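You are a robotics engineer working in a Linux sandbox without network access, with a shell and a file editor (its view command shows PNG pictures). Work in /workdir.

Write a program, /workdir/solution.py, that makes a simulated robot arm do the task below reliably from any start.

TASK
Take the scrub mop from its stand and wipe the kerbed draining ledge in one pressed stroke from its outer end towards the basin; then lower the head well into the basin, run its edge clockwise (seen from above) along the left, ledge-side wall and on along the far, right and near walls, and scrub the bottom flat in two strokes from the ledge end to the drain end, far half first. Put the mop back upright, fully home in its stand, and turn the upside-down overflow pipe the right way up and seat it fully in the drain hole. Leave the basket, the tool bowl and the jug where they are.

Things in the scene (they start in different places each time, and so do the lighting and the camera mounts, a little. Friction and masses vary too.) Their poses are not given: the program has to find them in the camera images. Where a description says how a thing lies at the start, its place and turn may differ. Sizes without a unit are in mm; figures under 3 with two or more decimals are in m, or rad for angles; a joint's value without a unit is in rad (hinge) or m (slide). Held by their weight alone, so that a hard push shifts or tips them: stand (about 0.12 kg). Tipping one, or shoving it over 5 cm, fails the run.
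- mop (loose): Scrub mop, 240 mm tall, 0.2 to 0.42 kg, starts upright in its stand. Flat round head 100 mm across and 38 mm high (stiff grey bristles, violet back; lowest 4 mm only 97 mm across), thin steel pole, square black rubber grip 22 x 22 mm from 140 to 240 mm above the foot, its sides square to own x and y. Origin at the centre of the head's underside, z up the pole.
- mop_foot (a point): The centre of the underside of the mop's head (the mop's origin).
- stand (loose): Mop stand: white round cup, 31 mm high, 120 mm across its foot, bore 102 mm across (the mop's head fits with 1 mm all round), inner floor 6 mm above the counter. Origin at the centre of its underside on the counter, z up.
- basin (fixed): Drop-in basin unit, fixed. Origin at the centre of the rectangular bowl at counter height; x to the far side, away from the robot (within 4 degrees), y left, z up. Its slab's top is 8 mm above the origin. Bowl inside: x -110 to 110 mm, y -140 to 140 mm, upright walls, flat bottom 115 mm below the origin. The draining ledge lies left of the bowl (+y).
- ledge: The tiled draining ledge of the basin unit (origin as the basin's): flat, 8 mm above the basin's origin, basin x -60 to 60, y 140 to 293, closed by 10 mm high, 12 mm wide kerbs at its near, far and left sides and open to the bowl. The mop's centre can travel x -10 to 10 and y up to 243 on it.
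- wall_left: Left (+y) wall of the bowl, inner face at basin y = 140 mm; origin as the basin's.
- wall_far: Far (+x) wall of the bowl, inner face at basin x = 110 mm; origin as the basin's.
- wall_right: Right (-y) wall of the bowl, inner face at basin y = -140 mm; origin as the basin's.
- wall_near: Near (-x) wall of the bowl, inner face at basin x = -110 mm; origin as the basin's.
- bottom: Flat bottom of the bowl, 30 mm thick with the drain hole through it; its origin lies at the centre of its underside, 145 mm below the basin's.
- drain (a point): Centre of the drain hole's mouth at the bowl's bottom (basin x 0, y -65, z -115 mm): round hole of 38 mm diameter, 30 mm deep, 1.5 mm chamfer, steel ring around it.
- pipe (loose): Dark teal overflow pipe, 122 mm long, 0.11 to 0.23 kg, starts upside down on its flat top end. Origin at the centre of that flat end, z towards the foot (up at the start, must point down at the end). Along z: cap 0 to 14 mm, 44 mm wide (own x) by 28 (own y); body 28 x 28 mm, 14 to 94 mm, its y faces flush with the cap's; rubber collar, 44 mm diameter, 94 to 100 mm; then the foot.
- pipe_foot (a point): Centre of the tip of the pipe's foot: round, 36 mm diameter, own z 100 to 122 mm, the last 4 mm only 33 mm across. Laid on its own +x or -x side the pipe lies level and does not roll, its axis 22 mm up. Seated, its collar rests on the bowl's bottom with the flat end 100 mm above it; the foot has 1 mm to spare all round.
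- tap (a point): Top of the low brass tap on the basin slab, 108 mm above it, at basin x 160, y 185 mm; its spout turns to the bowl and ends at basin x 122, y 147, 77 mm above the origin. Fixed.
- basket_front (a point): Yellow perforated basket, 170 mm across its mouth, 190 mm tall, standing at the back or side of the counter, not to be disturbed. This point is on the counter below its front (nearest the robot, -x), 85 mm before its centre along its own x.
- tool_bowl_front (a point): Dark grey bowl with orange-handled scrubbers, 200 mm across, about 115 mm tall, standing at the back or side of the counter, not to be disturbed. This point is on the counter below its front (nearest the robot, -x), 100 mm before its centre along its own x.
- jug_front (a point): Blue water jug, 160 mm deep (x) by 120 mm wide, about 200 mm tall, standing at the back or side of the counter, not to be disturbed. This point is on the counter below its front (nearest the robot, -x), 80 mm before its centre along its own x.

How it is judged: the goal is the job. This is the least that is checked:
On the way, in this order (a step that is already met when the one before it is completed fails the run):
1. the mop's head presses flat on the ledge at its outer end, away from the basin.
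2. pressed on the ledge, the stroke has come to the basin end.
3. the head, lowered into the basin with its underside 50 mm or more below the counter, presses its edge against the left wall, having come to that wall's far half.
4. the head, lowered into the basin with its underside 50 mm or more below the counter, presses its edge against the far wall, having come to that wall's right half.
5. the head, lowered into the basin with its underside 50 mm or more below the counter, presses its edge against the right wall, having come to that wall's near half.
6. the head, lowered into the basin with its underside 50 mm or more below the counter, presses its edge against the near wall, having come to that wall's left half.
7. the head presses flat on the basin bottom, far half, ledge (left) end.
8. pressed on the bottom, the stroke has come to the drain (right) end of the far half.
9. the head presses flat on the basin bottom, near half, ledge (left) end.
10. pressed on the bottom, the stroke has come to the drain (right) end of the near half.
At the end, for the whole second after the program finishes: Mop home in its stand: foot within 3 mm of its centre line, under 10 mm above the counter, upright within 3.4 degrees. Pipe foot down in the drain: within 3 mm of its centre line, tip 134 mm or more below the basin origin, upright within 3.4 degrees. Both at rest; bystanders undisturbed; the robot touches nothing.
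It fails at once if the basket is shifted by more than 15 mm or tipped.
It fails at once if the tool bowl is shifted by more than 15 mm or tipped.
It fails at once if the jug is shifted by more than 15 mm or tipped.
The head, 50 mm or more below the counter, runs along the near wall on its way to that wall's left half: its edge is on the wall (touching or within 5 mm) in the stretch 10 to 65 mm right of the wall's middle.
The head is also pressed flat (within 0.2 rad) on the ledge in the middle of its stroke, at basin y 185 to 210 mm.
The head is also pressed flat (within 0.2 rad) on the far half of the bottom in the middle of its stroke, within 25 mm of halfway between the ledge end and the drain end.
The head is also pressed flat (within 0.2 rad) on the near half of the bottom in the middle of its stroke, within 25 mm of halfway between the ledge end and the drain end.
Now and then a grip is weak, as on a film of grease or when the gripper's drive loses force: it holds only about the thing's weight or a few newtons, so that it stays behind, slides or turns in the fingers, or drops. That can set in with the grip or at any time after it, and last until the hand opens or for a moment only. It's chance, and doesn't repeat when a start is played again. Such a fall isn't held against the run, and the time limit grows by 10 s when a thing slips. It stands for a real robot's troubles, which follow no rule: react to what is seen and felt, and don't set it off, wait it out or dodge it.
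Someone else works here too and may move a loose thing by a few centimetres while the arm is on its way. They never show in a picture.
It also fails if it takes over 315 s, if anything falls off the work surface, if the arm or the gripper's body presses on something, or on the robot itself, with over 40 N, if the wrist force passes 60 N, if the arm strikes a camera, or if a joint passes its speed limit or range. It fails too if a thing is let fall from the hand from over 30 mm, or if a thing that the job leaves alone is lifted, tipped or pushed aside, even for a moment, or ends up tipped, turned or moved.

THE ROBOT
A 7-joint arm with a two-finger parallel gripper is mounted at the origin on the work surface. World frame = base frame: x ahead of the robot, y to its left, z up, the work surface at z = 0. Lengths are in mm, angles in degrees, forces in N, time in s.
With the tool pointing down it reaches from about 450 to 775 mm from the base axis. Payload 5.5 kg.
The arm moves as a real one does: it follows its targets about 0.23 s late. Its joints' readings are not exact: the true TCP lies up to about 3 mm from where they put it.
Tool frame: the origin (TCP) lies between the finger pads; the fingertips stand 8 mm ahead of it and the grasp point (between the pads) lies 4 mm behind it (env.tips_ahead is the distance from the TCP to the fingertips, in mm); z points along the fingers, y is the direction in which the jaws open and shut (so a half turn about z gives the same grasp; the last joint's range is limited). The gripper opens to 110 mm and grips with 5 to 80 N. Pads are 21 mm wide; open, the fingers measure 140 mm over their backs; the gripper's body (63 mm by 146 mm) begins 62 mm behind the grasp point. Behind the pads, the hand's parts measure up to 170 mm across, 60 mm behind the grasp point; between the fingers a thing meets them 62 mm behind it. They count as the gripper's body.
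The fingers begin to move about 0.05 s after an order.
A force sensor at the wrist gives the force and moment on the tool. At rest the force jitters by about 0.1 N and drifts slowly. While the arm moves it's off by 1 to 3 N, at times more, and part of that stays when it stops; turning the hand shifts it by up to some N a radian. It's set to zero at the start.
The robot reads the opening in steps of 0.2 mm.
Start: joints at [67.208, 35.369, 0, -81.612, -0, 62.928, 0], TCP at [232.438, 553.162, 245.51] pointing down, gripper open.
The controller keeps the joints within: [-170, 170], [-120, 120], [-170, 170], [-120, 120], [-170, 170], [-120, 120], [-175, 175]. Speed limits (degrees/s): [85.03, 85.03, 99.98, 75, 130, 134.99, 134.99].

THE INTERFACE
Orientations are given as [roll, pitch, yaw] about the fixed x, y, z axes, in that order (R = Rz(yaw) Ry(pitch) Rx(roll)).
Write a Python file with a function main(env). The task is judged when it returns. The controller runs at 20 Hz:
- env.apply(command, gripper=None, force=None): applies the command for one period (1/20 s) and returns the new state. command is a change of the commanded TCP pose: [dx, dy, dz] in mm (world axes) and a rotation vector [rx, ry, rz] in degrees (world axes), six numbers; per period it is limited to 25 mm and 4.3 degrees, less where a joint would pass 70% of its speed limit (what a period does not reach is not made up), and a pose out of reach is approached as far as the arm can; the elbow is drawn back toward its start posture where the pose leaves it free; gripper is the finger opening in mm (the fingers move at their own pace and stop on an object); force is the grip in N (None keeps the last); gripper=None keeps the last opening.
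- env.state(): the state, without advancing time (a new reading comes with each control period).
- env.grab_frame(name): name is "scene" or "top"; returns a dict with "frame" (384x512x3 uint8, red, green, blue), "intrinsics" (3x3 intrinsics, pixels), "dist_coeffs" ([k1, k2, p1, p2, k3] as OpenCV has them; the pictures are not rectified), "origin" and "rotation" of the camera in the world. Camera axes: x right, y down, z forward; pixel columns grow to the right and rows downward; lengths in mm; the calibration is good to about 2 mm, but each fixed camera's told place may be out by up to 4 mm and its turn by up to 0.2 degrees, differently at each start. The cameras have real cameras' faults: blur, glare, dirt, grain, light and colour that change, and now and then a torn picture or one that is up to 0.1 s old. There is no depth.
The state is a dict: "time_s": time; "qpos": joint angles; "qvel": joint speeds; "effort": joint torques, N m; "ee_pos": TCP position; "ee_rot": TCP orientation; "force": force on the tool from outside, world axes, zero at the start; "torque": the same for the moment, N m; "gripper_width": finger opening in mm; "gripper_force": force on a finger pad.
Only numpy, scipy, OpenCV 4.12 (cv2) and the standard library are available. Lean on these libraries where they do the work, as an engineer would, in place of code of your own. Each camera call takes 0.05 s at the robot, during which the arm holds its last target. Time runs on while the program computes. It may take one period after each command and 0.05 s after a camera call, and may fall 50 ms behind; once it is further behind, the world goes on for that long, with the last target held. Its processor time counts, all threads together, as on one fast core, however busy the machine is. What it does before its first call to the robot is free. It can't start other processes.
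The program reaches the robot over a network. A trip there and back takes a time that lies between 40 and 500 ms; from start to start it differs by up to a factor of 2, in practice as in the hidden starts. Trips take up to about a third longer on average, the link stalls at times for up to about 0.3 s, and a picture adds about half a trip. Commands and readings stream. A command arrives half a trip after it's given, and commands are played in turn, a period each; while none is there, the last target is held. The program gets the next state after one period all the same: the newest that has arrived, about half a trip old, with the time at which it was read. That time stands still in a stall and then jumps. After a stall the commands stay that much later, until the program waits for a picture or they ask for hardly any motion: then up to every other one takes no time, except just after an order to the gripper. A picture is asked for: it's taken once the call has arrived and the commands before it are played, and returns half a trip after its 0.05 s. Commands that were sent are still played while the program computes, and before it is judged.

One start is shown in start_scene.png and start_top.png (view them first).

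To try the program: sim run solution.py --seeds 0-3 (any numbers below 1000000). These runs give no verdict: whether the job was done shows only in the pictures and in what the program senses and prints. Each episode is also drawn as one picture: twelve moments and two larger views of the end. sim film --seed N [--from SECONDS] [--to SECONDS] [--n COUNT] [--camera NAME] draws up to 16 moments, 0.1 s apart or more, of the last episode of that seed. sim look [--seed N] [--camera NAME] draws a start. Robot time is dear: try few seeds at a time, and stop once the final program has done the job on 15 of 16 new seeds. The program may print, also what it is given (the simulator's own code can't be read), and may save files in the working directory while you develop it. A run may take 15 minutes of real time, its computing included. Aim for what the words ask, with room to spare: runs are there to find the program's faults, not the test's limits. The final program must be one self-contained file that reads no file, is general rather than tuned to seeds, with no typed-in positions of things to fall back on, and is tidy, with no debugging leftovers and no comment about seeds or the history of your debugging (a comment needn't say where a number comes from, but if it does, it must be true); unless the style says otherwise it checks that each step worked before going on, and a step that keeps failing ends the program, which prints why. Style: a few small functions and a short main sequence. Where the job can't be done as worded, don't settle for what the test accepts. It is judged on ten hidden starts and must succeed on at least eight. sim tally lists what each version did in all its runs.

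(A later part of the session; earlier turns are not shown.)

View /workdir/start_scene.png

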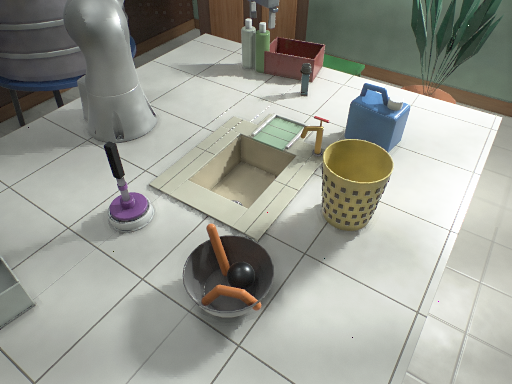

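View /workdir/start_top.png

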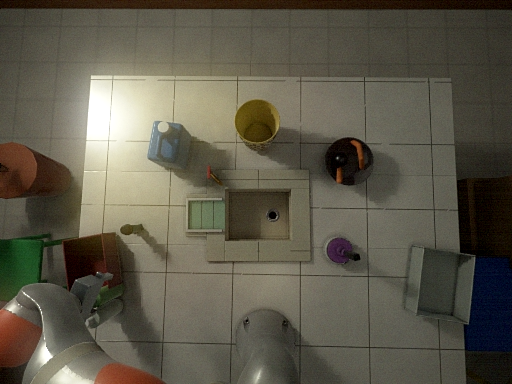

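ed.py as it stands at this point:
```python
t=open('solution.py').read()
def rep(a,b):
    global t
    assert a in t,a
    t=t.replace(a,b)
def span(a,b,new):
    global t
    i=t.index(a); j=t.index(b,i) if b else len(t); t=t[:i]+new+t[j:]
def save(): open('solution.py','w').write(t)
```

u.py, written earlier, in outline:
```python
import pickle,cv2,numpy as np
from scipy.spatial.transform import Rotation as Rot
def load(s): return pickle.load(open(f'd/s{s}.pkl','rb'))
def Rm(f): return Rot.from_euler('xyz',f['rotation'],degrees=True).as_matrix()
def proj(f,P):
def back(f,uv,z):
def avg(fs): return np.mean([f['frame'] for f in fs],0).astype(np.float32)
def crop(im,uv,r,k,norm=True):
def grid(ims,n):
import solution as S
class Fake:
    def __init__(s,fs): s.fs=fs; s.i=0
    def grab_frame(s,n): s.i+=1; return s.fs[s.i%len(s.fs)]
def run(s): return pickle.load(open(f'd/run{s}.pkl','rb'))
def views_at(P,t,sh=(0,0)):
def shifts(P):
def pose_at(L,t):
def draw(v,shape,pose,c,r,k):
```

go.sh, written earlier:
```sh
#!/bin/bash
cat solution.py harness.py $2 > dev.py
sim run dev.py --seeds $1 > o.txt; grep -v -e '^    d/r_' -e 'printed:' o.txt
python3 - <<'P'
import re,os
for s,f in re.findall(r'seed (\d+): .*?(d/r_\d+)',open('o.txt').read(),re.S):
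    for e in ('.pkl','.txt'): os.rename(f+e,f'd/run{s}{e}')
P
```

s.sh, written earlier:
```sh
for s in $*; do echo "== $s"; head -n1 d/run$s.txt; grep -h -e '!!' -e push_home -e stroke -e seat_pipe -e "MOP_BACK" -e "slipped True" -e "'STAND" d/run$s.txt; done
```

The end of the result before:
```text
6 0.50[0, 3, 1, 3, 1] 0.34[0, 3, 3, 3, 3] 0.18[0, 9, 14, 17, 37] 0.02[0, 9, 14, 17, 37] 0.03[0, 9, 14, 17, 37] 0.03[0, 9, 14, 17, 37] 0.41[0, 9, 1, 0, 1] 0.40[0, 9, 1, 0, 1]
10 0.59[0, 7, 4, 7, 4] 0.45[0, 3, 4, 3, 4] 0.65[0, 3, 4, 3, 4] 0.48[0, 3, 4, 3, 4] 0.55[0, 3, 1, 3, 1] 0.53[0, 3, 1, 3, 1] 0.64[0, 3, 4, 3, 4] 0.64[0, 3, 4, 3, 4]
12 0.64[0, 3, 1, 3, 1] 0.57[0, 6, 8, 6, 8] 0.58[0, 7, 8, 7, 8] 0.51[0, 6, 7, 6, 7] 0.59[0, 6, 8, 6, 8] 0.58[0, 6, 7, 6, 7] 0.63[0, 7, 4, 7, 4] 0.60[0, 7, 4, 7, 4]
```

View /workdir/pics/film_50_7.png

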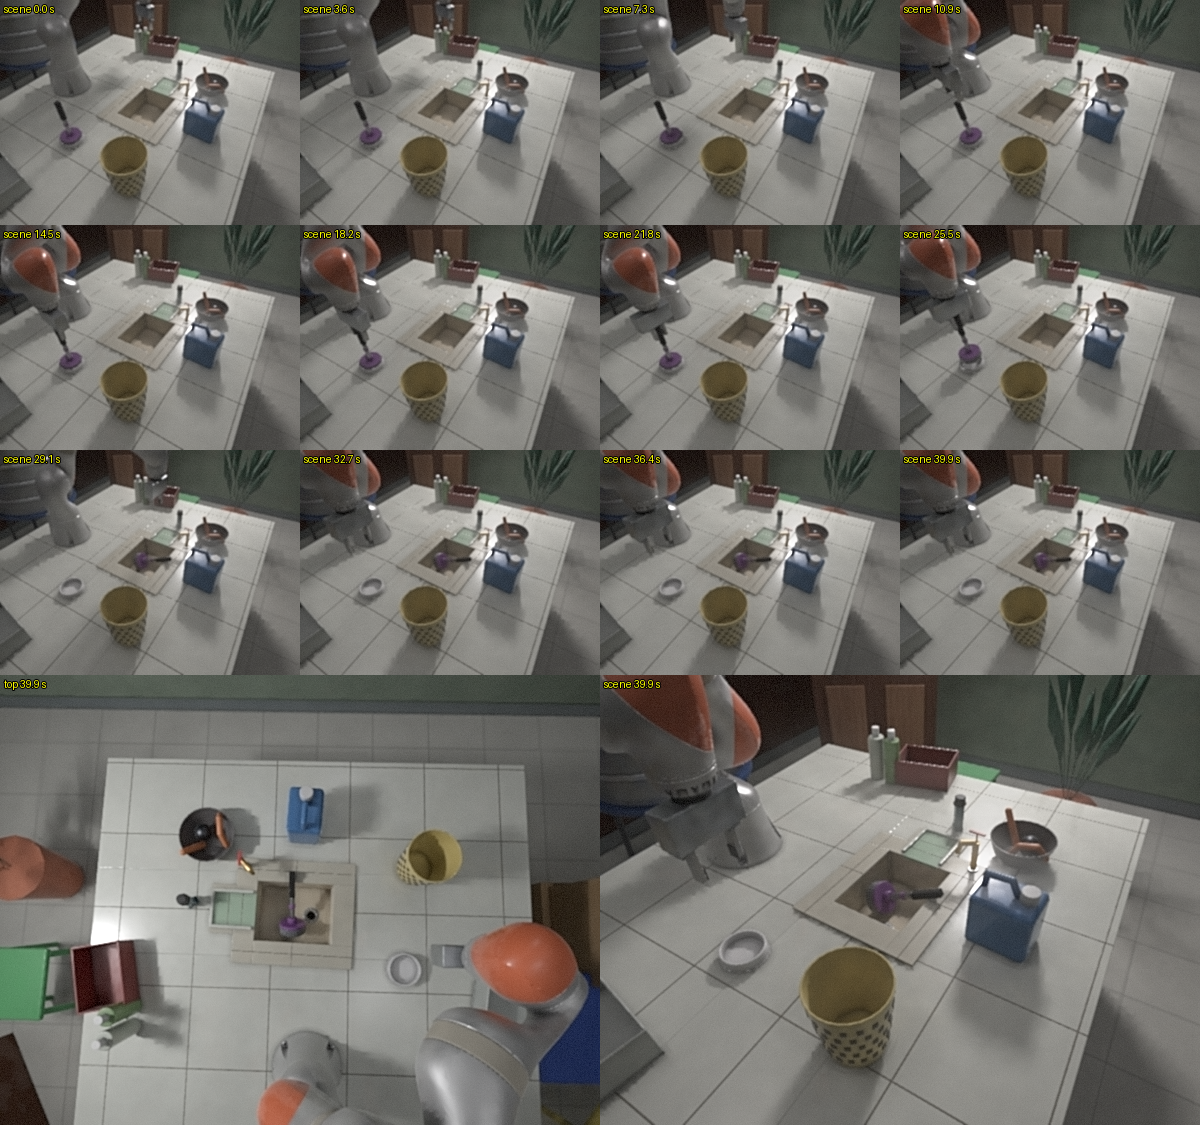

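```bash
cd /workdir; ./go.sh 0,13,14,16,17,18; sh s.sh 0 13 14 16 17 18 | grep -v -e stroke -e MOP_BACK -e BASIN; grep -h stroke d/run{0,13,14,16,17,18}.txt | awk '{printf "%s/%s/%s ",$5,$7,$17}'
```

```bash
cd /workdir; wc -l solution.py; sed -n '/^# -* arm/,$p' solution.py
```

```text
seed 0: ran (210.71 s, 6.27 s of it while the program computed)
  peaks (forces smoothed over 0.04 s; joint_speed as a share of its limit): {'wrist_N': 14.79, 'joint_speed': 0.69}
    Done.
seed 13: ran (210.16 s, 6.61 s of it while the program computed)
  peaks (forces smoothed over 0.04 s; joint_speed as a share of its limit): {'wrist_N': 15.64, 'joint_speed': 0.68}; upsets: ['pipe was moved 32 mm at 31.0 s']
    Done.
seed 14: ran (286.39 s, 27.12 s of it while the program computed)
  peaks (forces smoothed over 0.04 s; joint_speed as a share of its limit): {'wrist_N': 20.16, 'joint_speed': 0.69}
    139 s, fitting the pipe: the grip is weak
    202 s, fitting the pipe: the grip is weak
    226 s, fitting the pipe: the grip is weak
    Done.
seed 16: ran (257.83 s, 13.67 s of it while the program computed)
  peaks (forces smoothed over 0.04 s; joint_speed as a share of its limit): {'wrist_N': 16.01, 'joint_speed': 0.69}; upsets: ['pipe was moved 20 mm at 140.0 s']
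    164 s, fitting the pipe: the grip is weak
    Done.
seed 17: ran (233.73 s, 6.79 s of it while the program computed)
  peaks (forces smoothed over 0.04 s; joint_speed as a share of its limit): {'wrist_N': 14.97, 'joint_speed': 0.69}
    18 s, taking the mop: the grip is weak
    Done.
seed 18: ran (239.31 s, 7.14 s of it while the program computed)
  peaks (forces smoothed over 0.04 s; joint_speed as a share of its limit): {'wrist_N': 14.87, 'joint_speed': 0.69}; upsets: ['pipe was moved 35 mm at 154.2 s']
    19 s, taking the mop: the grip is weak
    Done.
seed 0 drawn, picture: /workdir/pics/film_56_0.png
seed 13 drawn, picture: /workdir/pics/film_56_13.png
seed 14 drawn, picture: /workdir/pics/film_56_14.png
seed 16 drawn, picture: /workdir/pics/film_56_16.png
seed 17 drawn, picture: /workdir/pics/film_56_17.png
seed 18 drawn, picture: /workdir/pics/film_56_18.png
6 run
== 0
109.7 locate ['STAND'] 0.52 [0.52] [ 455.3 -343.9    0. ] yaw 0.0 d [-1.  0.  0.]
125.2 push_home thing [ 456.3 -344.3    5.8] moved [  0.   -0.4 -34.1] W [ -0.8  -1.1  11.5 -38.  118.9   3.1] peak 12.1
189.4 push_home thing [535.7 -34.8   2.8] moved [ -0.    0.1 -13.1] W [   -0.4     0.8     9.5 -1255.     27.4   -60.6] peak 8.5
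193.0 push_home thing [534.5 -32.9   2.3] moved [-0.   0.3 -3.1] W [    0.      0.2     9.4 -1411.3    -4.6    44.1] peak 11.7
202.8 push_home thing [533.6 -29.7 -17.5] moved [ -0.    0.1 -22.5] W [    0.6    -0.     10.7 -1310.3   -20.3    41.6] peak 13.2
208.9 seat_pipe seen [0.28] qmax [61. 75. 29. 92. 29. 98. 59.]
!! Done.
== 13
109.4 locate ['STAND'] 0.55 [0.55] [ 363.4 -397.5    0. ] yaw 0.0 d [1. 2. 0.]
124.7 push_home thing [ 362.2 -399.9    5.8] moved [ -0.2  -0.3 -34.1] W [   0.2   -1.1   10.    -8.4 -180.8    7.2] peak 15.7
193.2 push_home thing [548.6  -5.2  -2.1] moved [ -0.   -0.1 -18. ] W [   -0.4     0.7    10.1 -1195.3    11.6   -70.2] peak 10.0
202.2 push_home thing [546.8  -5.6 -19.9] moved [ -0.   -0.1 -20.4] W [    1.     -1.     10.1 -1402.3  -351.1   149.6] peak 14.0
208.4 seat_pipe seen [0.34] qmax [ 61.  76.  29.  90.  29. 102.  60.]
!! Done.
== 14
108.8 locate ['STAND'] 0.49 [0.49] [ 360.5 -399.7    0. ] yaw 0.0 d [0. 1. 0.]
124.8 push_home thing [ 360.1 -401.     5.8] moved [ -0.3  -0.4 -34. ] W [ -1.1  -0.9  10.4  18.8 195.4  14.8] peak 15.3
!! 139 s, fitting the pipe: the grip is weak
!! 202 s, fitting the pipe: the grip is weak
!! 226 s, fitting the pipe: the grip is weak
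269.0 push_home thing [551.3 -29.8   0.2] moved [ -0.   -0.  -15.7] W [   -0.4     0.4    10.  -1144.8   -73.1   -67.8] peak 10.1
278.1 push_home thing [549.8 -30.7 -17.5] moved [  0.   -0.1 -20.4] W [    2.2    -1.8     8.7 -1361.7  -489.1   199.4] peak 16.2
284.4 seat_pipe seen [0.27] qmax [65. 75. 29. 93. 31. 92. 63.]
!! Done.
== 16
115.3 locate ['STAND'] 0.40 [0.4] [ 406.9 -463.4    0. ] yaw 0.0 d [1. 1. 0.]
130.8 push_home thing [ 406.1 -464.2    6.1] moved [  0.1   0.3 -33.8] W [ -0.    1.2  10.3 125.5 -13.9   9.7] peak 14.5
!! 164 s, fitting the pipe: the grip is weak
240.5 push_home thing [535.3 -27.3  -0.3] moved [ -0.2   0.1 -16.3] W [    1.     -0.5     8.8 -1297.8  -287.4   112.6] peak 16.4
249.7 push_home thing [533.4 -26.9 -18.3] moved [ -0.   -0.2 -20.6] W [    1.5    -1.3     8.9 -1381.3  -379.4   161.7] peak 16.5
255.9 seat_pipe seen [0.34] qmax [63. 75. 30. 93. 30. 97. 60.]
!! Done.
== 17
!! 18 s, taking the mop: the grip is weak
126.5 locate ['STAND'] 0.60 [0.6] [ 416.2 -382.5    0. ] yaw 0.0 d [2. 2. 0.]
142.1 push_home thing [ 414.4 -385.     5.3] moved [  0.2  -0.5 -34.6] W [ -0.4  -1.3  12.  -51.2  42.4   0.4] peak 10.8
210.6 push_home thing [546.3 -37.7   3.7] moved [ -0.   -0.1 -12.3] W [   -0.6     0.8    10.5 -1170.9   179.8   -85.4] peak 10.6
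215.7 push_home thing [547.1 -39.   -0.2] moved [-0.   0.  -6.5] W [   -0.3     0.6    10.7 -1115.5    36.2   -21.6] peak 11.6
225.6 push_home thing [546.3 -41.8 -18.1] moved [  0.   -0.  -20.5] W [    1.6    -1.5     9.1 -1377.9  -384.9   180.9] peak 15.0
231.8 seat_pipe seen [0.18] qmax [62. 75. 29. 92. 30. 95. 62.]
!! Done.
== 18
!! 19 s, taking the mop: the grip is weak
126.7 locate ['STAND'] 0.53 [0.53] [ 415.3 -283.5    0. ] yaw 0.0 d [-1.  3.  0.]
135.6 push_home thing [ 416.2 -286.8   26.5] moved [ -0.1  -0.3 -13.4] W [ -1.7  -1.1  10.6 -26.4 368.5  34.8] peak 9.6
145.6 push_home thing [ 415.  -288.5    5.7] moved [  0.   -0.3 -23.5] W [ -0.   -0.7  11.2 143.5 174.8  -0.7] peak 15.0
214.2 push_home thing [524.  -12.3   2.3] moved [  0.    0.1 -13.7] W [   -0.3     0.7     9.2 -1228.8   -20.1   -25.6] peak 10.5
217.9 push_home thing [522.7 -10.6   1.9] moved [ 0.   0.2 -3. ] W [   -0.2     0.7     8.8 -1217.4    23.2    -2.1] peak 10.9
221.6 push_home thing [521.7  -7.5   1.4] moved [ 0.1  0.1 -3.1] W [    0.1     1.      8.8 -1141.7   133.2     9.2] peak 8.8
231.2 push_home thing [522.6  -4.  -17.3] moved [ -0.1   0.4 -21.5] W [    0.5    -0.1    10.2 -1277.2   -69.5    83.1] peak 14.0
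237.4 seat_pipe seen [0.25] qmax [ 62.  75.  30.  94.  29. 101.  57.]
!! Done.
4.9/10.3/-3 5.6/6.3/18 5.0/6.1/-2 5.7/6.3/0 5.5/6.1/68 4.0/11.2/-1 5.8/11.8/-0 4.1/9.9/-6 5.3/6.1/8 5.0/5.9/12 5.5/6.1/7 5.3/6.0/-6 5.3/11.4/4 5.7/11.7/10 4.5/9.0/16 5.5/6.1/10 5.3/6.1/-13 5.6/6.2/-15 5.3/6.1/121 5.0/10.6/-8 3.1/10.5/-8 4.3/10.4/31 4.5/5.6/-35 4.2/5.7/-25 4.7/5.9/-23 4.7/5.7/-27 7.8/11.7/34 5.8/11.7/15 3.1/7.3/-68 5.2/6.1/18 4.9/6.1/23 5.5/6.3/103 5.0/6.1/92 4.1/9.6/-70 3.0/9.6/-54 5.1/9.4/85 4.6/5.9/-11 4.7/5.8/-20 5.1/6.0/-22 4.7/5.8/-25 5.7/11.2/42 5.6/11.4/36
```

```text
850 solution.py
# ---------------------------------------------------------------- arm

class Arm:
    def __init__(self, env):
        self.env = env
        self.held = None           # pose in the tool frame of the thing in the hand
        self.zero = np.zeros(6)
        self.read(env.state())
        self.target = self.pose

    def read(self, state):
        self.time, self.width, self.grip = state["time_s"], state["gripper_width"], state["gripper_force"]
        self.pose = Pose(state["ee_pos"], Rotation.from_euler("xyz", state["ee_rot"], degrees=True).as_matrix())
        self.wrench = np.r_[state["force"], 1000 * state["torque"]] - self.zero
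        self.force, self.last_joint = self.wrench[:3], state["qpos"][-1]
        if self.width < 50:
            self.last_grip = self.pose.p

    def step(self, target=None, **gripper):
        """One control period; returns the wrench."""
        last, self.target = self.target, target or self.target
        self.read(self.env.apply(np.r_[self.target.p - last.p, turn_between(last, self.target)], **gripper))
        if self.held and self.width < 15:
            self.held = None
            raise Trouble("it slipped out of the hand")
        return self.wrench

    def feel(self, shift):
        """A small step, after which the arm holds still for as long as the link stalls."""
        before = self.time
        self.step(self.target.moved(shift))
        while self.time == before:
            self.step()

    def wait(self, seconds):
        """Hold still; returns the mean wrench."""
        return np.mean([self.step() for _ in range(int(seconds * RATE))], axis=0)

    def tare(self):
        self.zero = self.zero + self.wait(0.2)
        self.step()

    def settle(self):
        self.wait(0.25)
        for _ in range(2 * RATE):
            before = self.pose
            self.feel(0)
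            self.feel(0)
            if norm(self.pose.p - before.p) < 0.3 and norm(turn_between(before, self.pose)) < 0.08:
                return

    def glide(self, goal, speed=200):
        """Send a smooth straight move, bent to keep clear of the base; back off from an obstacle."""
        start, spin, distance = self.target, turn_between(self.target, goal), norm(goal.p - self.target.p)
        if abs(spin[2]) > 90 and abs(self.last_joint + heading(goal.p) - heading(start.p) - spin[2]) > 180:
            spin *= 1 - 360 / norm(spin)        # the long way round keeps the last joint in range
        closest = min(440, norm(start.p[:2]), norm(goal.p[:2]))
        limit, path = max(18, norm(self.force) + 8), [start]
        for s in ease(max(distance / speed, np.sqrt(distance / 150), norm(spin / [35, 35, 50]))):
            p = start.p + s * (goal.p - start.p)
            p[:2] *= max(1, closest / norm(p[:2]))
            path.append(Pose(p, turn(spin, s) @ start.R))
            self.step(path[-1])
            if norm(self.force) > limit:
                for pose in path[-20::4][::-1]:
                    self.step(pose)
                raise Trouble("the arm met an obstacle")

    def move(self, goal, speed=200):
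        """Glide to goal, come to rest, and make up what the controller left out."""
        for _ in range(3):
            self.glide(goal, speed)
            self.settle()
            if norm(goal.p - self.pose.p) < 1 and norm(turn_between(self.pose, goal)) < 0.3:
                return
            self.target = self.pose
        raise Trouble("the arm cannot reach its goal")

    def rise(self, z):
        self.glide(self.target.moved(max(0, z - self.target.p[2]) * Z))

    def travel(self, goal):
        """Go over everything to above goal."""
        self.rise(TRAVEL_Z)
        self.glide(Pose(np.r_[goal.p[:2], TRAVEL_Z], goal.R))

    @property
    def thing(self):
        """Pose of the thing in the hand."""
        return self.pose @ self.held

    def carry(self, pose, speed=150):
        self.move(pose @ self.held.inverse(), speed)

    def lift(self, z):
        """Raise the held thing's origin to height z."""
        if self.thing.p[2] < z - 3:
            self.carry(self.thing.moved((z - self.thing.p[2]) * Z), 100)

    def squeeze(self, size, force, oversize=5):
        """Close on something of that size, the last part slowly so as not to knock it."""
        for opening in range(size + 22, size - 2, -2):
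            self.step(gripper=opening, force=force)
        self.step(gripper=0)
        self.wait(0.5)
        require(-3 < self.width - size < oversize, f"the fingers closed to {self.width:.0f} mm, not {size}")
        require(self.grip > 0.8 * force, "the grip is weak")

    def open(self, opening=70):
        self.held = None
        self.step(gripper=opening)
        for _ in range(2 * RATE):
            if abs(self.width - opening) < 3:
                return
            self.step()
        raise Trouble("the hand does not open")

    def touch(self, direction, reach, speed=3, bite=0):
        """Creep along direction until something pushes back, and stop bite further on."""
        start = self.pose.p
        while -self.force @ direction < 2:
            require((self.pose.p - start) @ direction < reach, "no surface was felt")
            self.feel(direction * speed / RATE * ((self.target.p - self.pose.p) @ direction < 0.33 * speed))
        self.feel(direction * ((self.pose.p - self.target.p) @ direction + bite))

    def stroke(self, normal, end, force, stiffness):
        """Press the held thing along normal and slide it until level with end.
        Returns its mean place along normal."""
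        def press(shift):
            self.feel(shift + normal * 0.07 * (force + self.force @ normal) / stiffness)
            return -self.force @ normal, self.thing.p @ normal

        give = force / stiffness
        self.tare()
        self.touch(normal, 20, speed=2 + 2 * give, bite=0.5 * give)
        surface = self.thing.p @ normal
        require(any(press(0)[0] > 0.7 * force for _ in range(2 * RATE)), "the pressure does not build up")
        way = end - (self.target @ self.held).p
        way -= normal * (way @ normal)
        places, slack = [], 0
        for share in np.r_[np.diff(ease(norm(way) / 38), prepend=0), np.zeros(RATE // 2)]:
            pressure, place = press(share * way)
            places.append(place)
            slack += pressure < 0.25 * force
            require(slack < 10 and place - surface < 2.5 + give, "the mop gave way in the hand")
        return np.mean(places)

    def push_home(self, floor):
        """Press down gently, yielding sideways, until the held thing is stopped or is at height floor.
        Returns whether it was stopped."""
        blocked = 0
        while self.thing.p[2] > floor and blocked < RATE:
            sideways = 0.015 * (self.force[:2] - np.clip(self.force[:2], -0.7, 0.7))
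            lead = self.pose.p[2] - self.target.p[2]
            blocked = blocked + 1 if self.force[2] > 2.5 else max(0, blocked - 1)
            if self.force[2] > 2.5:
                up = max(lead - 0.6, 0.003 * (self.force[2] - 10))
            else:
                up = -0.05 if blocked else -0.16 * (lead < 1)
            self.feel(np.r_[sideways, up])
        return blocked >= RATE

    def insert(self, home, tip):
        """Lower the held thing, whose lower end is at its own z = tip, into its hole.
        When it lands on the rim, the moment tells on which side, and it moves away from there.
        Returns whether a firm end stop was felt."""
        sidestep = np.zeros(3)
        for _ in range(7):
            self.tare()
            stopped = self.push_home(home.p[2] - GAP)
            wrench = self.wait(0.4)
            if self.thing.p[2] < home.p[2] + 5:
                return stopped
            lever = self.thing.at(0, 0, tip) - self.pose.at(0, 0, -SENSOR)
            rim = np.cross(Z, wrench[3:] - np.cross(lever, wrench[:3]))
            sidestep = -rim / norm(rim) * (3 if rim @ sidestep < 0 else 1.8)
            self.glide(self.target.moved(3 * Z))
            self.move(self.target.moved(sidestep))
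        raise Trouble("it does not go into its hole")


# ---------------------------------------------------------------- the job

class Job:
    """The arm, the cameras' corrections and the last known pose of each thing."""

    def __init__(self, env):
        self.env, self.arm = env, Arm(env)
        self.shifts = {"scene": np.zeros(3), "top": np.zeros(3)}
        self.walls = np.zeros((4, 3))      # where each wall was felt, along its normal
        self.basin = self.mop = self.stand = self.pipe = None

    def look(self, cameras=("scene", "top")):
        return [View(self.env, name, self.shifts[name]) for name in cameras]

    def in_basin(self, x, y, z):
        return Pose(self.basin.at(x, y, z), self.basin.R)


def align(job, views, shape, pose):
    """Correct the cameras so that they see a shape at its known pose."""
    for name, view in zip(job.shifts, views):
        score, seen = locate([view], shape, [pose], 15, [0])
        if score > 0.25:
            job.shifts[name] += pose.p - seen.p
            view.eye += pose.p - seen.p


def survey(job):
    views = job.look()
    job.basin = find_basin(views)
    align(job, views, BASIN, job.basin)
    job.mop, job.pipe = find_mop(views, MOP_IN_STAND, [STAND_Z]), find_pipe(views)
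    job.stand = Pose(job.mop.p * [1, 1, 0], UPRIGHT)


def reach_for(job, shape, pose, grasp, back, turns):
    """Put the open hand at grasp(pose), looking from just short of it whether the thing has moved.
    Returns the thing's pose."""
    job.arm.open(80)
    for _ in range(4):
        hand = grasp(pose)
        job.arm.move(hand.moved(-back * hand.R[:, 2]))
        expected, pose = pose, follow(job.look(), shape, pose, turns)
        if pose is expected:
            job.arm.tare()
            job.arm.move(hand, 60)
            return pose
    raise Trouble("it keeps moving")


def has_slipped(job, shape):
    """Look whether the held thing has slid or swung between the pads, and note how it is held now."""
    arm, [view], fits = job.arm, job.look(["scene"]), []
    slides, slack = np.arange(-60, 46, 3), square(4, 2)
    for swing in range(-60, 61, 3) if shape is PIPE else range(-30, 31):
        held = Pose(np.zeros(3), turn(Y, swing)) @ arm.held
        pose = arm.pose @ held
        shifts = (slides[:, None, None] * pose.R[:, 2] + slack).reshape(-1, 3)
        scores = (view.match(shape, pose, shifts).reshape(len(slides), -1) - 0.01 * norm(slack, axis=1)).max(1)
        fits.append((scores.max(), held.moved(slides[scores.argmax()] * held.R[:, 2])))
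    score, held = max(fits, key=lambda fit: fit[0])
    slipped = score > max(0.33, refine([view], shape, arm.thing, 6)[0] + 0.13)
    if slipped:
        arm.held = held
    return slipped


def let_go(arm):
    """Release the thing and draw the hand back; returns the thing's pose."""
    pose = arm.thing
    arm.open()
    arm.glide(arm.target.moved(-85 * arm.target.R[:, 2]))
    return pose


def set_down(job, shape, pose):
    """Lower the held thing by feel onto a flat surface, to rest at pose, and let go."""
    has_slipped(job, shape)
    job.arm.carry(pose.moved(GAP * Z), 60)
    job.arm.tare()
    job.arm.touch(-Z, 25)
    let_go(job.arm)


def step_aside(job):
    """Take the open hand to where it hides neither the basin nor the counter beside the ledge."""
    job.arm.open()
    job.arm.rise(TRAVEL_Z)
    job.arm.move(hand_at(job.basin.at(-100, -420, TRAVEL_Z + 30), 0))


# ---------------------------------------------------------------- mop

def check_mop(job):
    require(not has_slipped(job, MOP_BACK), "the mop slipped in the hand")


def square_up(arm):
    """Pinch the mop's square grip; if the opening shows that it is askew, try that turn either way."""
    def skew():
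        arm.squeeze(22, 40, oversize=11)
        width = arm.width
        arm.open()
        return np.degrees(np.arcsin(min(1, width / np.hypot(22, 22)))) - 45

    start, angle = arm.target, skew()
    for way in (1, -1) if angle > 6 else ():
        arm.move(start.turned(way * angle))
        if skew() < 6:
            return


def take_mop(job):
    """Grip the mop across both pairs of sides in turn, which centres it under the hand, and lift it."""
    def grasp(mop):
        return hand_at(mop.at(0, 0, MOP_HOLD), nearest(heading(mop.R[:, 0]), 50, 90))

    arm = job.arm
    if arm.held:
        return
    arm.rise(job.mop.p[2] + 275)
    if norm(job.mop.p - job.stand.p) < 60:
        job.mop = reach_for(job, MOP_IN_STAND, job.mop, grasp, 85, range(-45, 45, 3))
        job.stand = Pose(job.mop.p * [1, 1, 0], UPRIGHT)
    else:
        job.mop = reach_for(job, MOP, job.mop, grasp, 85, [0])
    square_up(arm)
    arm.move(arm.target.turned(-90))
    arm.squeeze(22, 80)
    arm.held = hand_at(MOP_HOLD * Z, 0).inverse()
    rest = arm.thing
    align(job, job.look(["scene"]), MOP_BACK, rest)
    arm.lift(rest.p[2] + CARRY_Z - STAND_Z)
    if has_slipped(job, MOP_BACK):
        arm.carry(rest.moved(np.clip(arm.thing.p[2] - rest.p[2], GAP, 25 + GAP) * Z))
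        arm.insert(rest, 0)
        let_go(arm)
        raise Trouble("the mop slipped as it was lifted")


def check_mop_over(job, x, y):
    job.arm.carry(job.in_basin(x, y, (job.arm.target @ job.arm.held).p[2]))
    check_mop(job)


def wipe(job, start, end, z):
    """One stroke with the head pressed flat on a surface of the basin at height z."""
    job.arm.carry(job.in_basin(*start, z + GAP), 80)
    depth = job.arm.stroke(-Z, job.basin.at(*end, z), force=12, stiffness=22)
    job.arm.glide(job.arm.target.moved(20 * Z))
    require(abs(depth + z) < 6, "the head was not flat on the surface")


def wipe_ledge(job):
    job.arm.lift(CARRY_Z)
    check_mop_over(job, 0, 235)
    wipe(job, (0, 235), (0, 145), LEDGE_Z)


def scrub_wall(job, number):
    """Run the head clockwise along wall 0 (left) to 3 (near), jaws facing it so that the mop cannot swing."""
    def corner(end, inset):
        place = (wall + end * onward) @ job.basin.R * [60 - inset, 90 - inset, 0] + WALL_Z * Z
        return Pose(job.basin.at(*place), job.basin.R @ turn(Z, 90 * (number % 2)))

    arm, (onward, wall, _) = job.arm, (job.basin.R @ turn(Z, -90 * number)).T
    if number == 0:
        check_mop_over(job, -42, 72)
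    arm.glide(corner(-1, 18) @ arm.held.inverse(), 70)
    arm.carry(corner(-1, 8))
    job.walls[number] = wall * arm.stroke(wall, corner(1, 3).p, force=6, stiffness=1.6)
    lever = arm.thing.at(0, 0, 35) + 50 * wall - arm.pose.at(0, 0, -SENSOR)
    trail = -arm.wrench[3:] @ lever / norm(lever) / norm(arm.force)
    arm.glide(corner(1, 18) @ arm.held.inverse())
    require(trail < 15, "the mop's head trails behind the hand")


def centre_basin(job):
    """Put the basin midway between the walls as they were felt."""
    centre = job.walls.sum(0) / 2
    require(norm(centre - job.basin.p) < 12, "the walls were not felt where they were seen")
    job.basin = Pose(centre, job.basin.R)


def scrub_bottom(job, x):
    check_mop_over(job, min(x, 0), 75)
    wipe(job, (x, 84), (x, -85), BOTTOM_Z)


def leave_basin(job):
    check_mop_over(job, -10, 20)
    job.arm.carry(job.in_basin(-10, -40, CARRY_Z), 100)


def stand_mop(job):
    """Put the mop into its stand, having looked for the stand from beside it."""
    arm = job.arm
    arm.lift(CARRY_Z)
    arm.carry(job.stand.moved([25, 135, CARRY_Z]))
    check_mop(job)
    views = job.look(["scene"])
    align(job, views, MOP_BACK, arm.thing)
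    score, seen = locate(views, STAND, [job.stand], 75, [0])
    if score > 0.25 and norm(seen.p - job.stand.p) > 8:
        job.stand = seen
    home = job.stand.moved(STAND_Z * Z)
    arm.glide(job.stand.moved(CARRY_Z * Z) @ arm.held.inverse(), 120)
    arm.carry(home.moved((25 + GAP) * Z))
    arm.insert(home, 0)
    job.stand = Pose(let_go(arm).p * [1, 1, 0], UPRIGHT)
    arm.settle()
    views = job.look()
    score, job.mop = locate(views, MOP_IN_STAND, [job.stand.moved(STAND_Z * Z)], 6, range(-15, 16, 3))
    require(score > 0.3, "the mop is not seen in its stand")
    align(job, views, BASIN, job.basin)


def regrip_mop(job):
    """Set the mop down on the ledge or in the bowl, or look for it if it is not held, and take it afresh."""
    arm = job.arm
    if arm.held:
        y = job.basin.inverse().at(*arm.pose.p)[1]
        place = job.basin.at(0, 200, LEDGE_Z) if y > 120 else job.basin.at(0, 45, BOTTOM_Z)
        arm.lift(WALL_Z + GAP if arm.thing.p[2] < -20 else CARRY_Z)
        arm.move(Pose(np.r_[place[:2], arm.target.p[2]], arm.target.R), 100)
        job.mop = Pose(place, turn(Z, heading(arm.thing.R[:, 1]) - 90))
        set_down(job, MOP_BACK, job.mop)
    else:
        step_aside(job)
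        job.mop = find_mop(job.look(), MOP, [STAND_Z, BOTTOM_Z])
    take_mop(job)


# ---------------------------------------------------------------- pipe

def turning_place(job):
    """Free counter beside the ledge, and the yaw at which the hand can lean both ways there."""
    place = job.basin.at(-140, 370, 0)
    return place, heading(place) - 20


def lying(middle, yaw):
    """The pipe on its side on the surface at middle, its foot to the left of the heading yaw."""
    R = turn(Z, yaw + 90) @ turn(Y, 90)
    return Pose(middle + 22 * Z - 58 * R[:, 2], R)


def seated(job):
    return Pose(job.basin.at(0, -65, BOTTOM_Z + 100), job.basin.R @ turn(Z, 90) @ turn(Y, 180))


def take_pipe(job, grasp, size, turns):
    job.pipe = reach_for(job, PIPE, job.pipe, grasp, 65, turns)
    job.arm.squeeze(size, 30)
    job.arm.held = job.arm.target.inverse() @ job.pipe


def shift_pipe(job):
    """Move the upside-down pipe by its foot, just above the counter, to the turning place."""
    def grasp(pipe):
        return hand_at(pipe.at(0, 0, 116), nearest(heading(pipe.R[:, 1]), yaw, 180))

    arm, (place, yaw) = job.arm, turning_place(job)
    arm.travel(grasp(job.pipe))
    take_pipe(job, grasp, 36, range(-90, 90, 5))
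    goal = hand_at(place + 116 * Z, yaw) @ arm.held
    arm.glide(arm.target.moved(GAP * Z))
    arm.carry(goal.moved(GAP * Z), 80)
    set_down(job, PIPE, goal)
    job.pipe = Pose(place, turn(Z, yaw + 90))


def lay_pipe(job):
    """First quarter turn: from upside down onto its side."""
    def grasp(pipe):
        return hand_at(pipe.at(-2, 0, 58), heading(pipe.R[:, 0]), 55)

    arm, goal = job.arm, lying(*turning_place(job))
    take_pipe(job, grasp, 28, range(-45, 46, 5))
    arm.glide(arm.target.moved(20 * Z))
    arm.carry(goal.moved(45 * Z))
    set_down(job, PIPE, goal)
    job.pipe = goal


def fetch_pipe(job):
    """Bring a pipe that lies anywhere to the turning place."""
    def grasp(pipe):
        across = nearest(heading(pipe.R[:, 2]) - 90, yaw, 360)
        return hand_at(pipe.at(0, 0, 58) + 2 * Z, across - np.copysign(90, across - yaw))

    arm, (place, yaw) = job.arm, turning_place(job)
    arm.travel(grasp(job.pipe))
    take_pipe(job, grasp, 28, range(-30, 31, 3))
    arm.lift(CARRY_Z)
    job.pipe = lying(place, yaw)
    arm.carry(job.pipe.moved((CARRY_Z - 22) * Z))
    set_down(job, PIPE, job.pipe)


def raise_pipe(job):
    """Second quarter turn, gripped from the cap's side: from its side to foot down."""
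    def grasp(pipe):
        return hand_at(pipe.at(0, 0, 50) + 2 * Z, heading(pipe.R[:, 2]), 45)

    arm = job.arm
    take_pipe(job, grasp, 28, range(-30, 31, 3))
    arm.glide(arm.target.moved(60 * Z))
    arm.carry(Pose(np.r_[arm.target.p[:2], PIPE_CARRY_Z], seated(job).R))


def lift_pipe(job):
    """Take a pipe that stands on its foot by its cap."""
    def grasp(pipe):
        return hand_at(pipe.at(0, 0, 15), heading(pipe.R[:, 1]) - 90)

    yaw = nearest(heading(job.pipe.R[:, 0]), 45, 180)
    job.pipe = Pose(job.pipe.p, turn(Z, yaw) @ turn(Y, 180))
    job.arm.travel(grasp(job.pipe))
    take_pipe(job, grasp, 28, range(-30, 31, 5))
    job.arm.lift(PIPE_CARRY_Z)


def seat_pipe(job):
    arm, home = job.arm, seated(job)
    arm.carry(Pose(np.r_[home.p[:2], PIPE_CARRY_Z], home.R))
    has_slipped(job, PIPE)
    arm.carry(home.moved((22 + GAP) * Z), 60)
    stopped = arm.insert(home, 122)
    let_go(arm)
    require(stopped, "the pipe's seat was not felt")
    step_aside(job)
    require(refine(job.look(["scene"]), PIPE[:2], home)[0] > 0.12, "the pipe is not seen in the drain")


def feels_seated(job):
    """Touch the top of the pipe standing at the drain with the shut fingers, and note its height."""
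    arm, above = job.arm, hand_at(seated(job).p + 42 * Z, 90)
    arm.travel(above)
    arm.open(8)
    arm.move(above, 120)
    arm.tare()
    arm.touch(-Z, 38)
    job.pipe.p[2] = arm.pose.p[2] - job.env.tips_ahead
    arm.move(above.moved(60 * Z))
    return job.pipe.p[2] < seated(job).p[2] + 3


def fit_pipe(job):
    """Bring the pipe into the drain from however it stands or lies."""
    axis, ready = job.pipe.R[:, 2], lying(*turning_place(job))
    if axis[2] < -0.5:
        if norm((job.pipe.p - seated(job).p)[:2]) < 10 and feels_seated(job):
            return
        lift_pipe(job)
    else:
        if axis[2] > 0.5:
            shift_pipe(job)
            lay_pipe(job)
        elif norm(job.pipe.p - ready.p) > 50 or axis @ ready.R[:, 2] < 0.9:
            fetch_pipe(job)
        else:
            job.arm.travel(hand_at(ready.p, heading(axis)))
        raise_pipe(job)
    seat_pipe(job)


def recover_pipe(job):
    """Put the pipe down if it is still held, then look for it round where the hand last was."""
    arm, (place, yaw) = job.arm, turning_place(job)
    if arm.held and arm.thing.R[2, 2] > 0.9:
        set_down(job, PIPE, Pose(arm.thing.p * [1, 1, 0], turn(Z, heading(arm.thing.R[:, 0]))))
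    elif arm.held:
        arm.rise(150)
        arm.carry(lying(place, yaw).moved(100 * Z))
        set_down(job, PIPE, lying(place, yaw))
    step_aside(job)
    views, bottom = job.look(), [job.basin.at(x, y, BOTTOM_Z) for x in (-45, 45) for y in (-80, 0, 80)]
    for reach in 100, 250:
        guesses = [seated(job)]
        for floor in [*bottom, *square(reach, 100) + arm.last_grip * [1, 1, 0]]:
            guesses += [Pose(floor, UPRIGHT), Pose(floor + 122 * Z, turn(Y, 180))]
            guesses += [lying(floor, a) for a in range(0, 360, 15)]
        score, job.pipe = locate(views, PIPE, guesses, 51, range(-9, 10, 3))
        if abs(job.pipe.R[2, 2]) > 0.5:
            score, job.pipe = locate(views, PIPE, [job.pipe], 6, range(-90, 90, 5))
        if score > 0.32:
            return
    raise Trouble("the pipe cannot be seen")


# ---------------------------------------------------------------- sequence

def attempt(job, name, step, recover):
    """Try a step up to four times, recovering in between; returns whether it worked."""
    for tried in range(4):
        try:
            if tried and recover:
                recover(job)
            step(job)
            return True
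        except Trouble as trouble:
            print(f"{job.arm.time:.0f} s, {name}: {trouble}")
    return False


STEPS = [
    ("looking round", survey, None),
    ("taking the mop", take_mop, regrip_mop),
    ("wiping the ledge", wipe_ledge, regrip_mop),
    *((f"scrubbing the {side} wall", partial(scrub_wall, number=number), regrip_mop)
      for number, side in enumerate(["left", "far", "right", "near"])),
    ("measuring the basin", centre_basin, None),
    ("scrubbing the bottom's far half", partial(scrub_bottom, x=53), regrip_mop),
    ("scrubbing the bottom's near half", partial(scrub_bottom, x=-53), regrip_mop),
    ("leaving the basin", leave_basin, regrip_mop),
    ("putting the mop back", stand_mop, regrip_mop),
    ("fitting the pipe", fit_pipe, recover_pipe),
]


def main(env):
    job = Job(env)
    for name, step, recover in STEPS:
        if not attempt(job, name, step, recover):
            print(f"Stopped: {name} keeps failing.")
            return
    print("Done.")
```

```bash
cd /workdir; python3 - <<'E'
from ed import *
rep('''        require(self.grip > 0.8 * force, "the grip is weak")
''','''
    def grasp(self, size, force):
        """Squeeze, and take a fresh hold if the pads report too little force."""
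        for _ in range(3):
            self.squeeze(size, force)
            if self.grip > 0.8 * force:
                return
            print(f"{self.time:.0f} s: the grip is weak")
            self.open()
        raise Trouble("the grip stays weak")
''')
rep("arm.squeeze(22, 80)","arm.grasp(22, 80)")
rep("job.arm.squeeze(size, 30)","job.arm.grasp(size, 30)")
rep("force=12, stiffness=22","force=14, stiffness=22")
rep("> 0.7 * force for _ in range(2 * RATE)","> 0.75 * force for _ in range(3 * RATE)")
rep("pressure < 0.25 * force","pressure < 2")
rep('require(score > 0.3, "the mop is not seen','require(score > 0.22, "the mop is not seen')
rep("""    for swing in range(-60, 61, 3) if shape is PIPE else range(-30, 31):
""","""    swings, camera_error = (range(-60, 61, 3), 8) if shape is PIPE else (range(-30, 31), 6)
    for swing in swings:
""")
rep("arm.thing, 6)[0] + 0.13","arm.thing, camera_error)[0] + 0.13")
rep("up to four times","up to five times"); rep("for tried in range(4)","for tried in range(5)")
rep("""    if arm.held:
        return
    arm.rise(job.mop""","""    if arm.held:        # a recovery has taken it already
        return
    arm.rise(job.mop""")
rep("""        self.target = self.pose

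    def read""","""        self.target, self.last_grip = self.pose, self.pose.p

    def read""")
save()
E
cp inj.py inj1.py; cat >> inj1.py <<'E'
STEPS[1:-1]=[]
PLAN={K(4):[dict(do=dict(gripper=34),when=lambda s,p:'push_home' in s.tag and p[2]<-60)]}
_seat=seat_pipe
def seat_pipe(job,once=[]):
    if round(abs(SPY.pics[0][2]['origin'][0]),1)==K(10) and not once:
        once.append(1); h=seated(job).moved([15,45,22]); job.arm.carry(h.moved(180*Z)); set_down(job,PIPE,h); raise Trouble('inject: stood beside the drain')
    _seat(job)
E
./go.sh 4,10 inj1.py; for s in 4 10; do echo == $s; sed -n '/inject/,$p' d/run$s.txt | grep -v qmax; done
cp inj.py inj2.py; cat >> inj2.py <<'E'
STEPS[:]=STEPS[:3]+STEPS[11:12]
D={'do':dict(gripper=30),'for':.6}
PLAN={K(9):[{'do':dict(gripper=26),'for':.2,'when':lambda s,p:p[2]>205},{'do':dict(gripper=24),'for':.12,'when':lambda s,p:'stroke' in s.t0 and p[1]<-255}]}
E
./go.sh 9 inj2.py; sed -n '/inject/,$p' d/run9.txt | grep -v qmax
```

```text
seed 4: stopped at 109.04 s: the program stopped with an error, or used up its computing time (109.04 s, 11.14 s of it while the program computed)
  peaks (forces smoothed over 0.04 s; joint_speed as a share of its limit): {'wrist_N': 12.85, 'joint_speed': 0.68}
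    Traceback (most recent call last):
      File "/workdir/dev.py", line 907, in main
        try: _main(SPY)
             ~~~~~^^^^^
      File "/workdir/dev.py", line 857, in main
        if not attempt(job, name, step, recover):
               ~~~~~~~^^^^^^^^^^^^^^^^^^^^^^^^^^
      File "/workdir/dev.py", line 832, in attempt
        step(job)
        ~~~~^^^^^
      File "/workdir/dev.py", line 785, in fit_pipe
        if norm((job.pipe.p - seated(job).p)[:2]) < 10 and feels_seated(job):
                                                           ~~~~~~~~~~~~^^^^^
      File "/workdir/dev.py", line 776, in feels_seated
        job.pipe.p[2] = arm.pose.p[2] - job.env.tips_ahead
                                        ^^^^^^^^^^^^^^^^^^
    AttributeError: 'Spy' object has no attribute 'tips_ahead'
    81 s, fitting the pipe: the pipe's seat was not felt
seed 10: ran (116.73 s, 11.72 s of it while the program computed)
  peaks (forces smoothed over 0.04 s; joint_speed as a share of its limit): {'wrist_N': 16.18, 'joint_speed': 0.69}
    67 s, fitting the pipe: inject: stood beside the drain
    Done.
seed 4 drawn, picture: /workdir/pics/film_58_4.png
seed 10 drawn, picture: /workdir/pics/film_58_10.png
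2 run
== 4
!! 73.8 inject
79.2 push_home thing [550.1 -23.4 -24.1] moved [  0.   -0.  -26.3] W [   0.1    0.     1.8 -229.9   12.4    1.3] peak 1.6
!! 81 s, fitting the pipe: the pipe's seat was not felt
85.3 locate ['PIPE'] 0.40 [0.24, 0.55] [545.7 -24.8 -15. ] yaw -269.8 axis [-0.  0. -1.]
85.3 locate ['PIPE'] 0.40 [0.24, 0.55] [545.7 -25.3 -15. ] yaw -269.8 d [ 0.  -0.5  0. ]
== 10
!! 67 s, fitting the pipe: inject: stood beside the drain
72.0 locate ['PIPE'] 0.46 [0.28, 0.63] [569.8   6.2 -15. ] yaw -266.2 axis [-0.  0. -1.]
72.0 locate ['PIPE'] 0.46 [0.29, 0.64] [569.2   6.9 -15. ] yaw -261.2 d [-0.6  0.7  0. ]
84.7 locate ['PIPE'] 0.32 [0.48, 0.17] [558.7  26.  -15. ] yaw -261.2 d [-10.5  19.1   0. ]
86.9 locate ['PIPE'] 0.33 [0.47, 0.2] [557.9  25.5 -15. ] yaw -266.2 d [-0.8 -0.5  0. ]
91.2 squeeze w 27.6 F [-0.1  0.3 -0.1] peak 1.1
95.3 has_slipped False ['0.29 [-9.  -4.5  0. ]'] [552.2 -36.4 195. ]
109.3 push_home thing [552.2 -36.1 -10.1] moved [  0.1   0.6 -26.1] W [ -0.5   1.4   9.8 135.3 197.1 -26.6] peak 16.5
!! Done.
seed 9: ran (120.7 s, 5.93 s of it while the program computed)
  peaks (forces smoothed over 0.04 s; joint_speed as a share of its limit): {'wrist_N': 19.66, 'joint_speed': 0.55}
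    28 s, taking the mop: the mop slipped as it was lifted
    63 s, putting the mop back: the mop slipped in the hand
    Done.
seed 9 drawn, picture: /workdir/pics/film_59_9.png
1 run
!! 19.8 inject
20.6 has_slipped True ['0.65 [0. 0. 0.]'] [ 370.3 -402.5   12.6]
26.6 push_home thing [ 370.6 -403.1    4.2] moved [  0.1  -0.5 -10.5] W [ -0.7  -1.1  12.   23.1 177.2  -0.9] peak 12.7
!! 28 s, taking the mop: the mop slipped as it was lifted
29.9 locate ['MOP'] 0.67 [0.63, 0.7] [ 369.3 -399.6    6. ] yaw -21.0 axis [0. 0. 1.]
33.6 locate ['MOP_IN_STAND'] 0.70 [0.65, 0.75] [ 370.  -400.7    6. ] yaw -21.0 d [ 0.7 -1.1  0. ]
38.1 squeeze w 22.0 F [-0.1  0.1 -2.1] peak 2.5
42.2 squeeze w 21.7 F [-0.7 -0.3 -2.3] peak 2.7
42.2 locate ['MOP_BACK'] 0.60 [0.6] [ 369.3 -399.6    5.9] yaw -21.0 d [0. 0. 0.]
43.9 has_slipped False ['0.62 [0. 0. 0.]'] [ 369.3 -399.5   54.7]
49.8 has_slipped False ['0.64 [0. 0. 0.]'] [542.4 267.7  54.8]
58.1 stroke F min 4.9 mean 10.2 max 14.2 peak 14.2 place -7.4 len 90 twist -4
!! 62.9 inject
63.4 has_slipped True ['0.59 [0.  1.5 0. ]'] [ 398.5 -264.4    3.9]
!! 63 s, putting the mop back: the mop slipped in the hand
69.9 has_slipped False ['0.65 [-1.5 -1.5  0. ]'] [553.1  77.9  54.9]
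81.1 locate ['MOP'] 0.30 [0.53, 0.09] [ 547.1   79.2 -115. ] yaw -0.0 d [-2.   1.1  0. ]
85.5 squeeze w 21.7 F [-0.1  0.  -0.8] peak 1.4
89.7 squeeze w 21.5 F [-0.5 -1.  -0.8] peak 1.9
89.7 locate ['MOP_BACK'] 0.61 [0.61] [ 549.    78.9 -115.1] yaw -0.0 d [0. 1. 0.]
91.5 has_slipped False ['0.61 [0. 0. 0.]'] [548.8  77.9 -66.4]
97.3 has_slipped False ['0.62 [0. 0. 0.]'] [ 394.3 -264.4   54.9]
97.3 locate ['MOP_BACK'] 0.63 [0.63] [ 395.3 -264.4   54.9] yaw -0.0 d [1. 0. 0.]
97.3 locate ['STAND'] 0.61 [0.61] [ 370.3 -400.6    0. ] yaw 0.0 d [ 1. -1.  0.]
106.2 push_home thing [ 369.6 -400.2   27. ] moved [  0.2  -0.4 -12.9] W [ -0.1  -1.   11.6  43.2 108.2  19.4] peak 10.9
116.2 push_home thing [ 369.4 -401.3    6.3] moved [ -0.3   0.3 -23.3] W [ -0.8   0.8   8.8  46.4 130.1  -6.7] peak 19.8
118.4 locate ['MOP_IN_STAND'] 0.57 [0.63, 0.51] [ 368.8 -399.4    6. ] yaw -12.0 d [-0.5  1.8  0. ]
118.4 locate ['BASIN'] 0.51 [0.51] [550.7  31.1   0. ] yaw 2.0 d [ 0. -2.  0.]
118.4 locate ['BASIN'] 0.51 [0.51] [550.7  33.1   0. ] yaw 2.0 d [0. 0. 0.]
!! Done.
```

View /workdir/pics/film_58_10.png

```bash
cd /workdir; python3 - <<'E'
from u import *
L,P=run(4); dump(L,108.6,110,2)
L,P=run(10); dump(L,96,110,16)
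E
```

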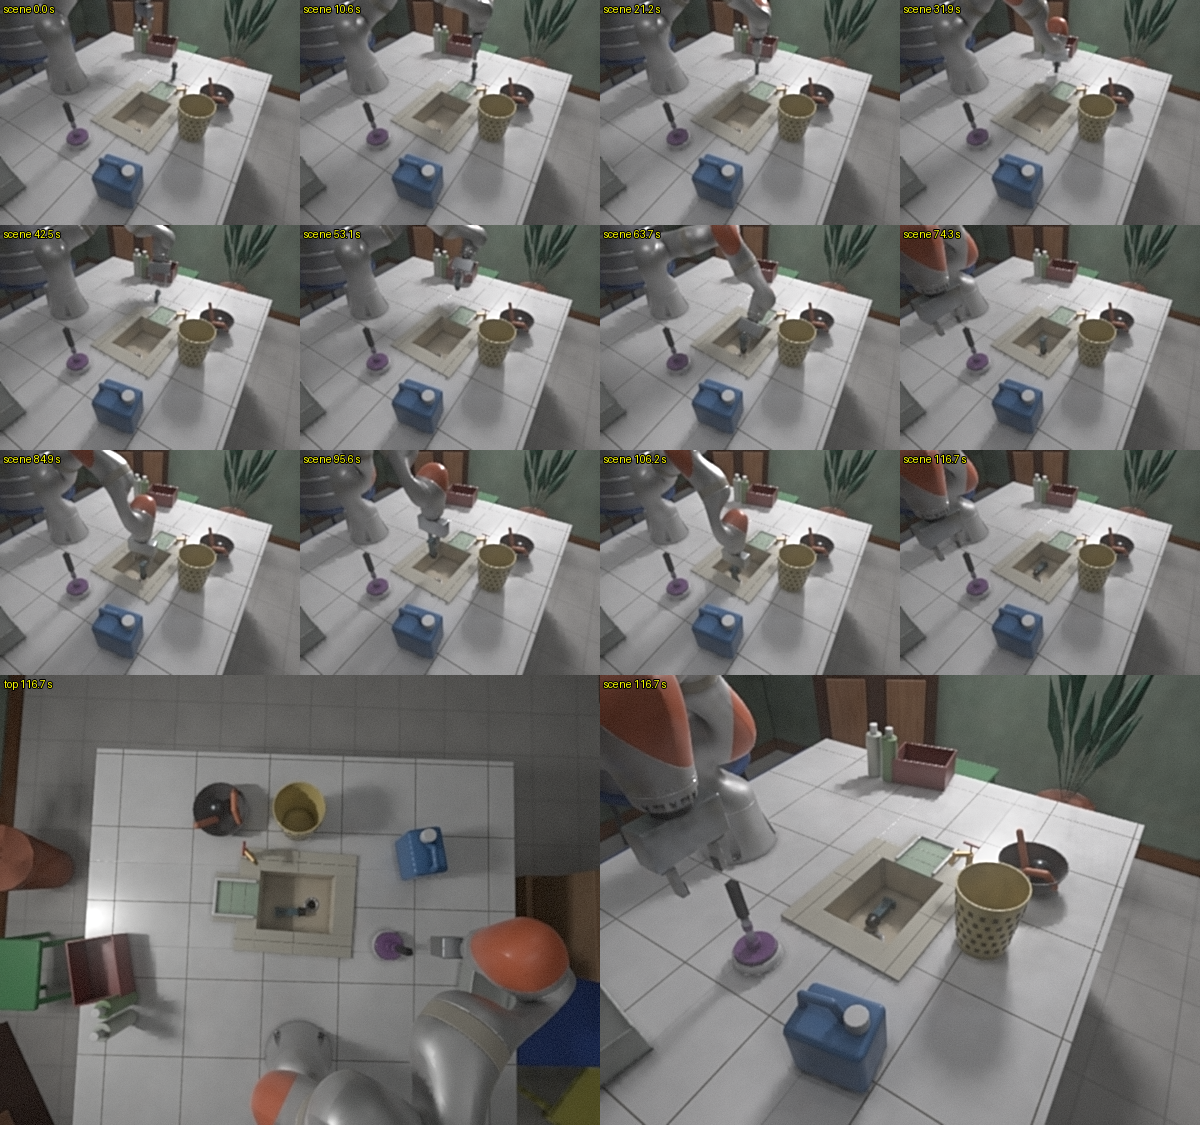

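```text
 108.62 [545.5 -21.1  -7. ] [ 0.2 -0.3 -0.1] [-0.   -0.02 -0.01] 8.1 0
 108.72 [545.5 -21.2  -7.2] [ 0.2 -0.1  0. ] [ 0.   -0.02  0.  ] 8.1 0
 108.82 [545.6 -21.1  -7.5] [ 0.2  0.  -0.1] [ 0.01 -0.01 -0.  ] 8.1 0
 108.92 [545.5 -21.1  -7.9] [ 0.1 -0.1  0.1] [ 0.   -0.02  0.  ] 8.1 0
 109.03 [545.7 -21.2  -8. ] [-1.5  0.4 11.4] [0.16 0.2  0.01] 8.1 6
/seat_pipe 96.11 [552.1 -36.6 175.9] [ 0.1 -0.2 -1.3] [ 0.03 -0.   -0.  ] 27.6 30
/seat_pipe 96.91 [552.2 -36.6 161.9] [-0.2 -0.4 -1.2] [ 0.03 -0.01  0.01] 27.6 30
/seat_pipe 97.71 [552.3 -36.6 103.5] [ 0.5 -0.1 -1.6] [ 0.04 -0.01  0.01] 27.6 30
/seat_pipe 98.51 [552.2 -36.6  34.2] [ 0.5 -0.3 -0.5] [ 0.03 -0.   -0.  ] 27.6 30
/seat_pipe 99.31 [552.1 -36.6  -1.6] [-0.2 -0.5 -1.5] [ 0.03 -0.01  0.01] 27.6 30
/seat_pipe/push_home 100.11 [552.1 -36.6  -3.2] [-0.1 -0.4 -1.2] [ 0.03 -0.01  0.01] 27.6 30
/seat_pipe/push_home 100.91 [552.1 -36.6  -5.6] [ 0.1 -0.4 -1. ] [ 0.04 -0.    0.01] 27.6 30
/seat_pipe/push_home 101.71 [552.1 -36.6  -8.1] [ 0.  -0.4 -1.3] [ 0.04 -0.    0.01] 27.6 30
/seat_pipe/push_home 102.51 [552.1 -36.6 -10.7] [-0.1 -0.5 -1. ] [ 0.03 -0.01  0.01] 27.6 30
/seat_pipe/push_home 103.31 [552.1 -36.6 -13.2] [-0.1 -0.5 -1.3] [ 0.03 -0.    0.01] 27.6 30
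/seat_pipe/push_home 104.11 [552.1 -36.6 -15.8] [ 0.1 -0.4 -1.2] [ 0.04 -0.01  0.  ] 27.6 30
/seat_pipe/push_home 104.91 [552.1 -36.6 -18.3] [-0.1 -0.2 -1.2] [ 0.03 -0.01  0.  ] 27.6 30
/seat_pipe/push_home 105.71 [552.1 -36.6 -20.9] [ 0.  -0.4 -1. ] [ 0.04 -0.   -0.  ] 27.6 30
/seat_pipe/push_home 106.51 [552.2 -36.6 -23.4] [ 0.  -0.5 -1.1] [ 0.04 -0.01  0.01] 27.6 30
/seat_pipe/push_home 107.31 [552.1 -36.6 -26. ] [-0.1 -0.3 -1.2] [ 0.03 -0.01  0.01] 27.6 30
/seat_pipe/push_home 108.11 [552.1 -36.6 -28.4] [-0.  -0.3 -1.3] [ 0.03 -0.01  0.01] 27.6 30
/seat_pipe/push_home 108.91 [552.3 -36.3 -29.2] [-1.4  2.2 12.4] [ 0.35  0.4  -0.04] 27.6 30
/seat_pipe 109.71 [552.2 -36.  -29.1] [-0.4  0.7  7.3] [ 0.1   0.12 -0.  ] 27.6 30
```

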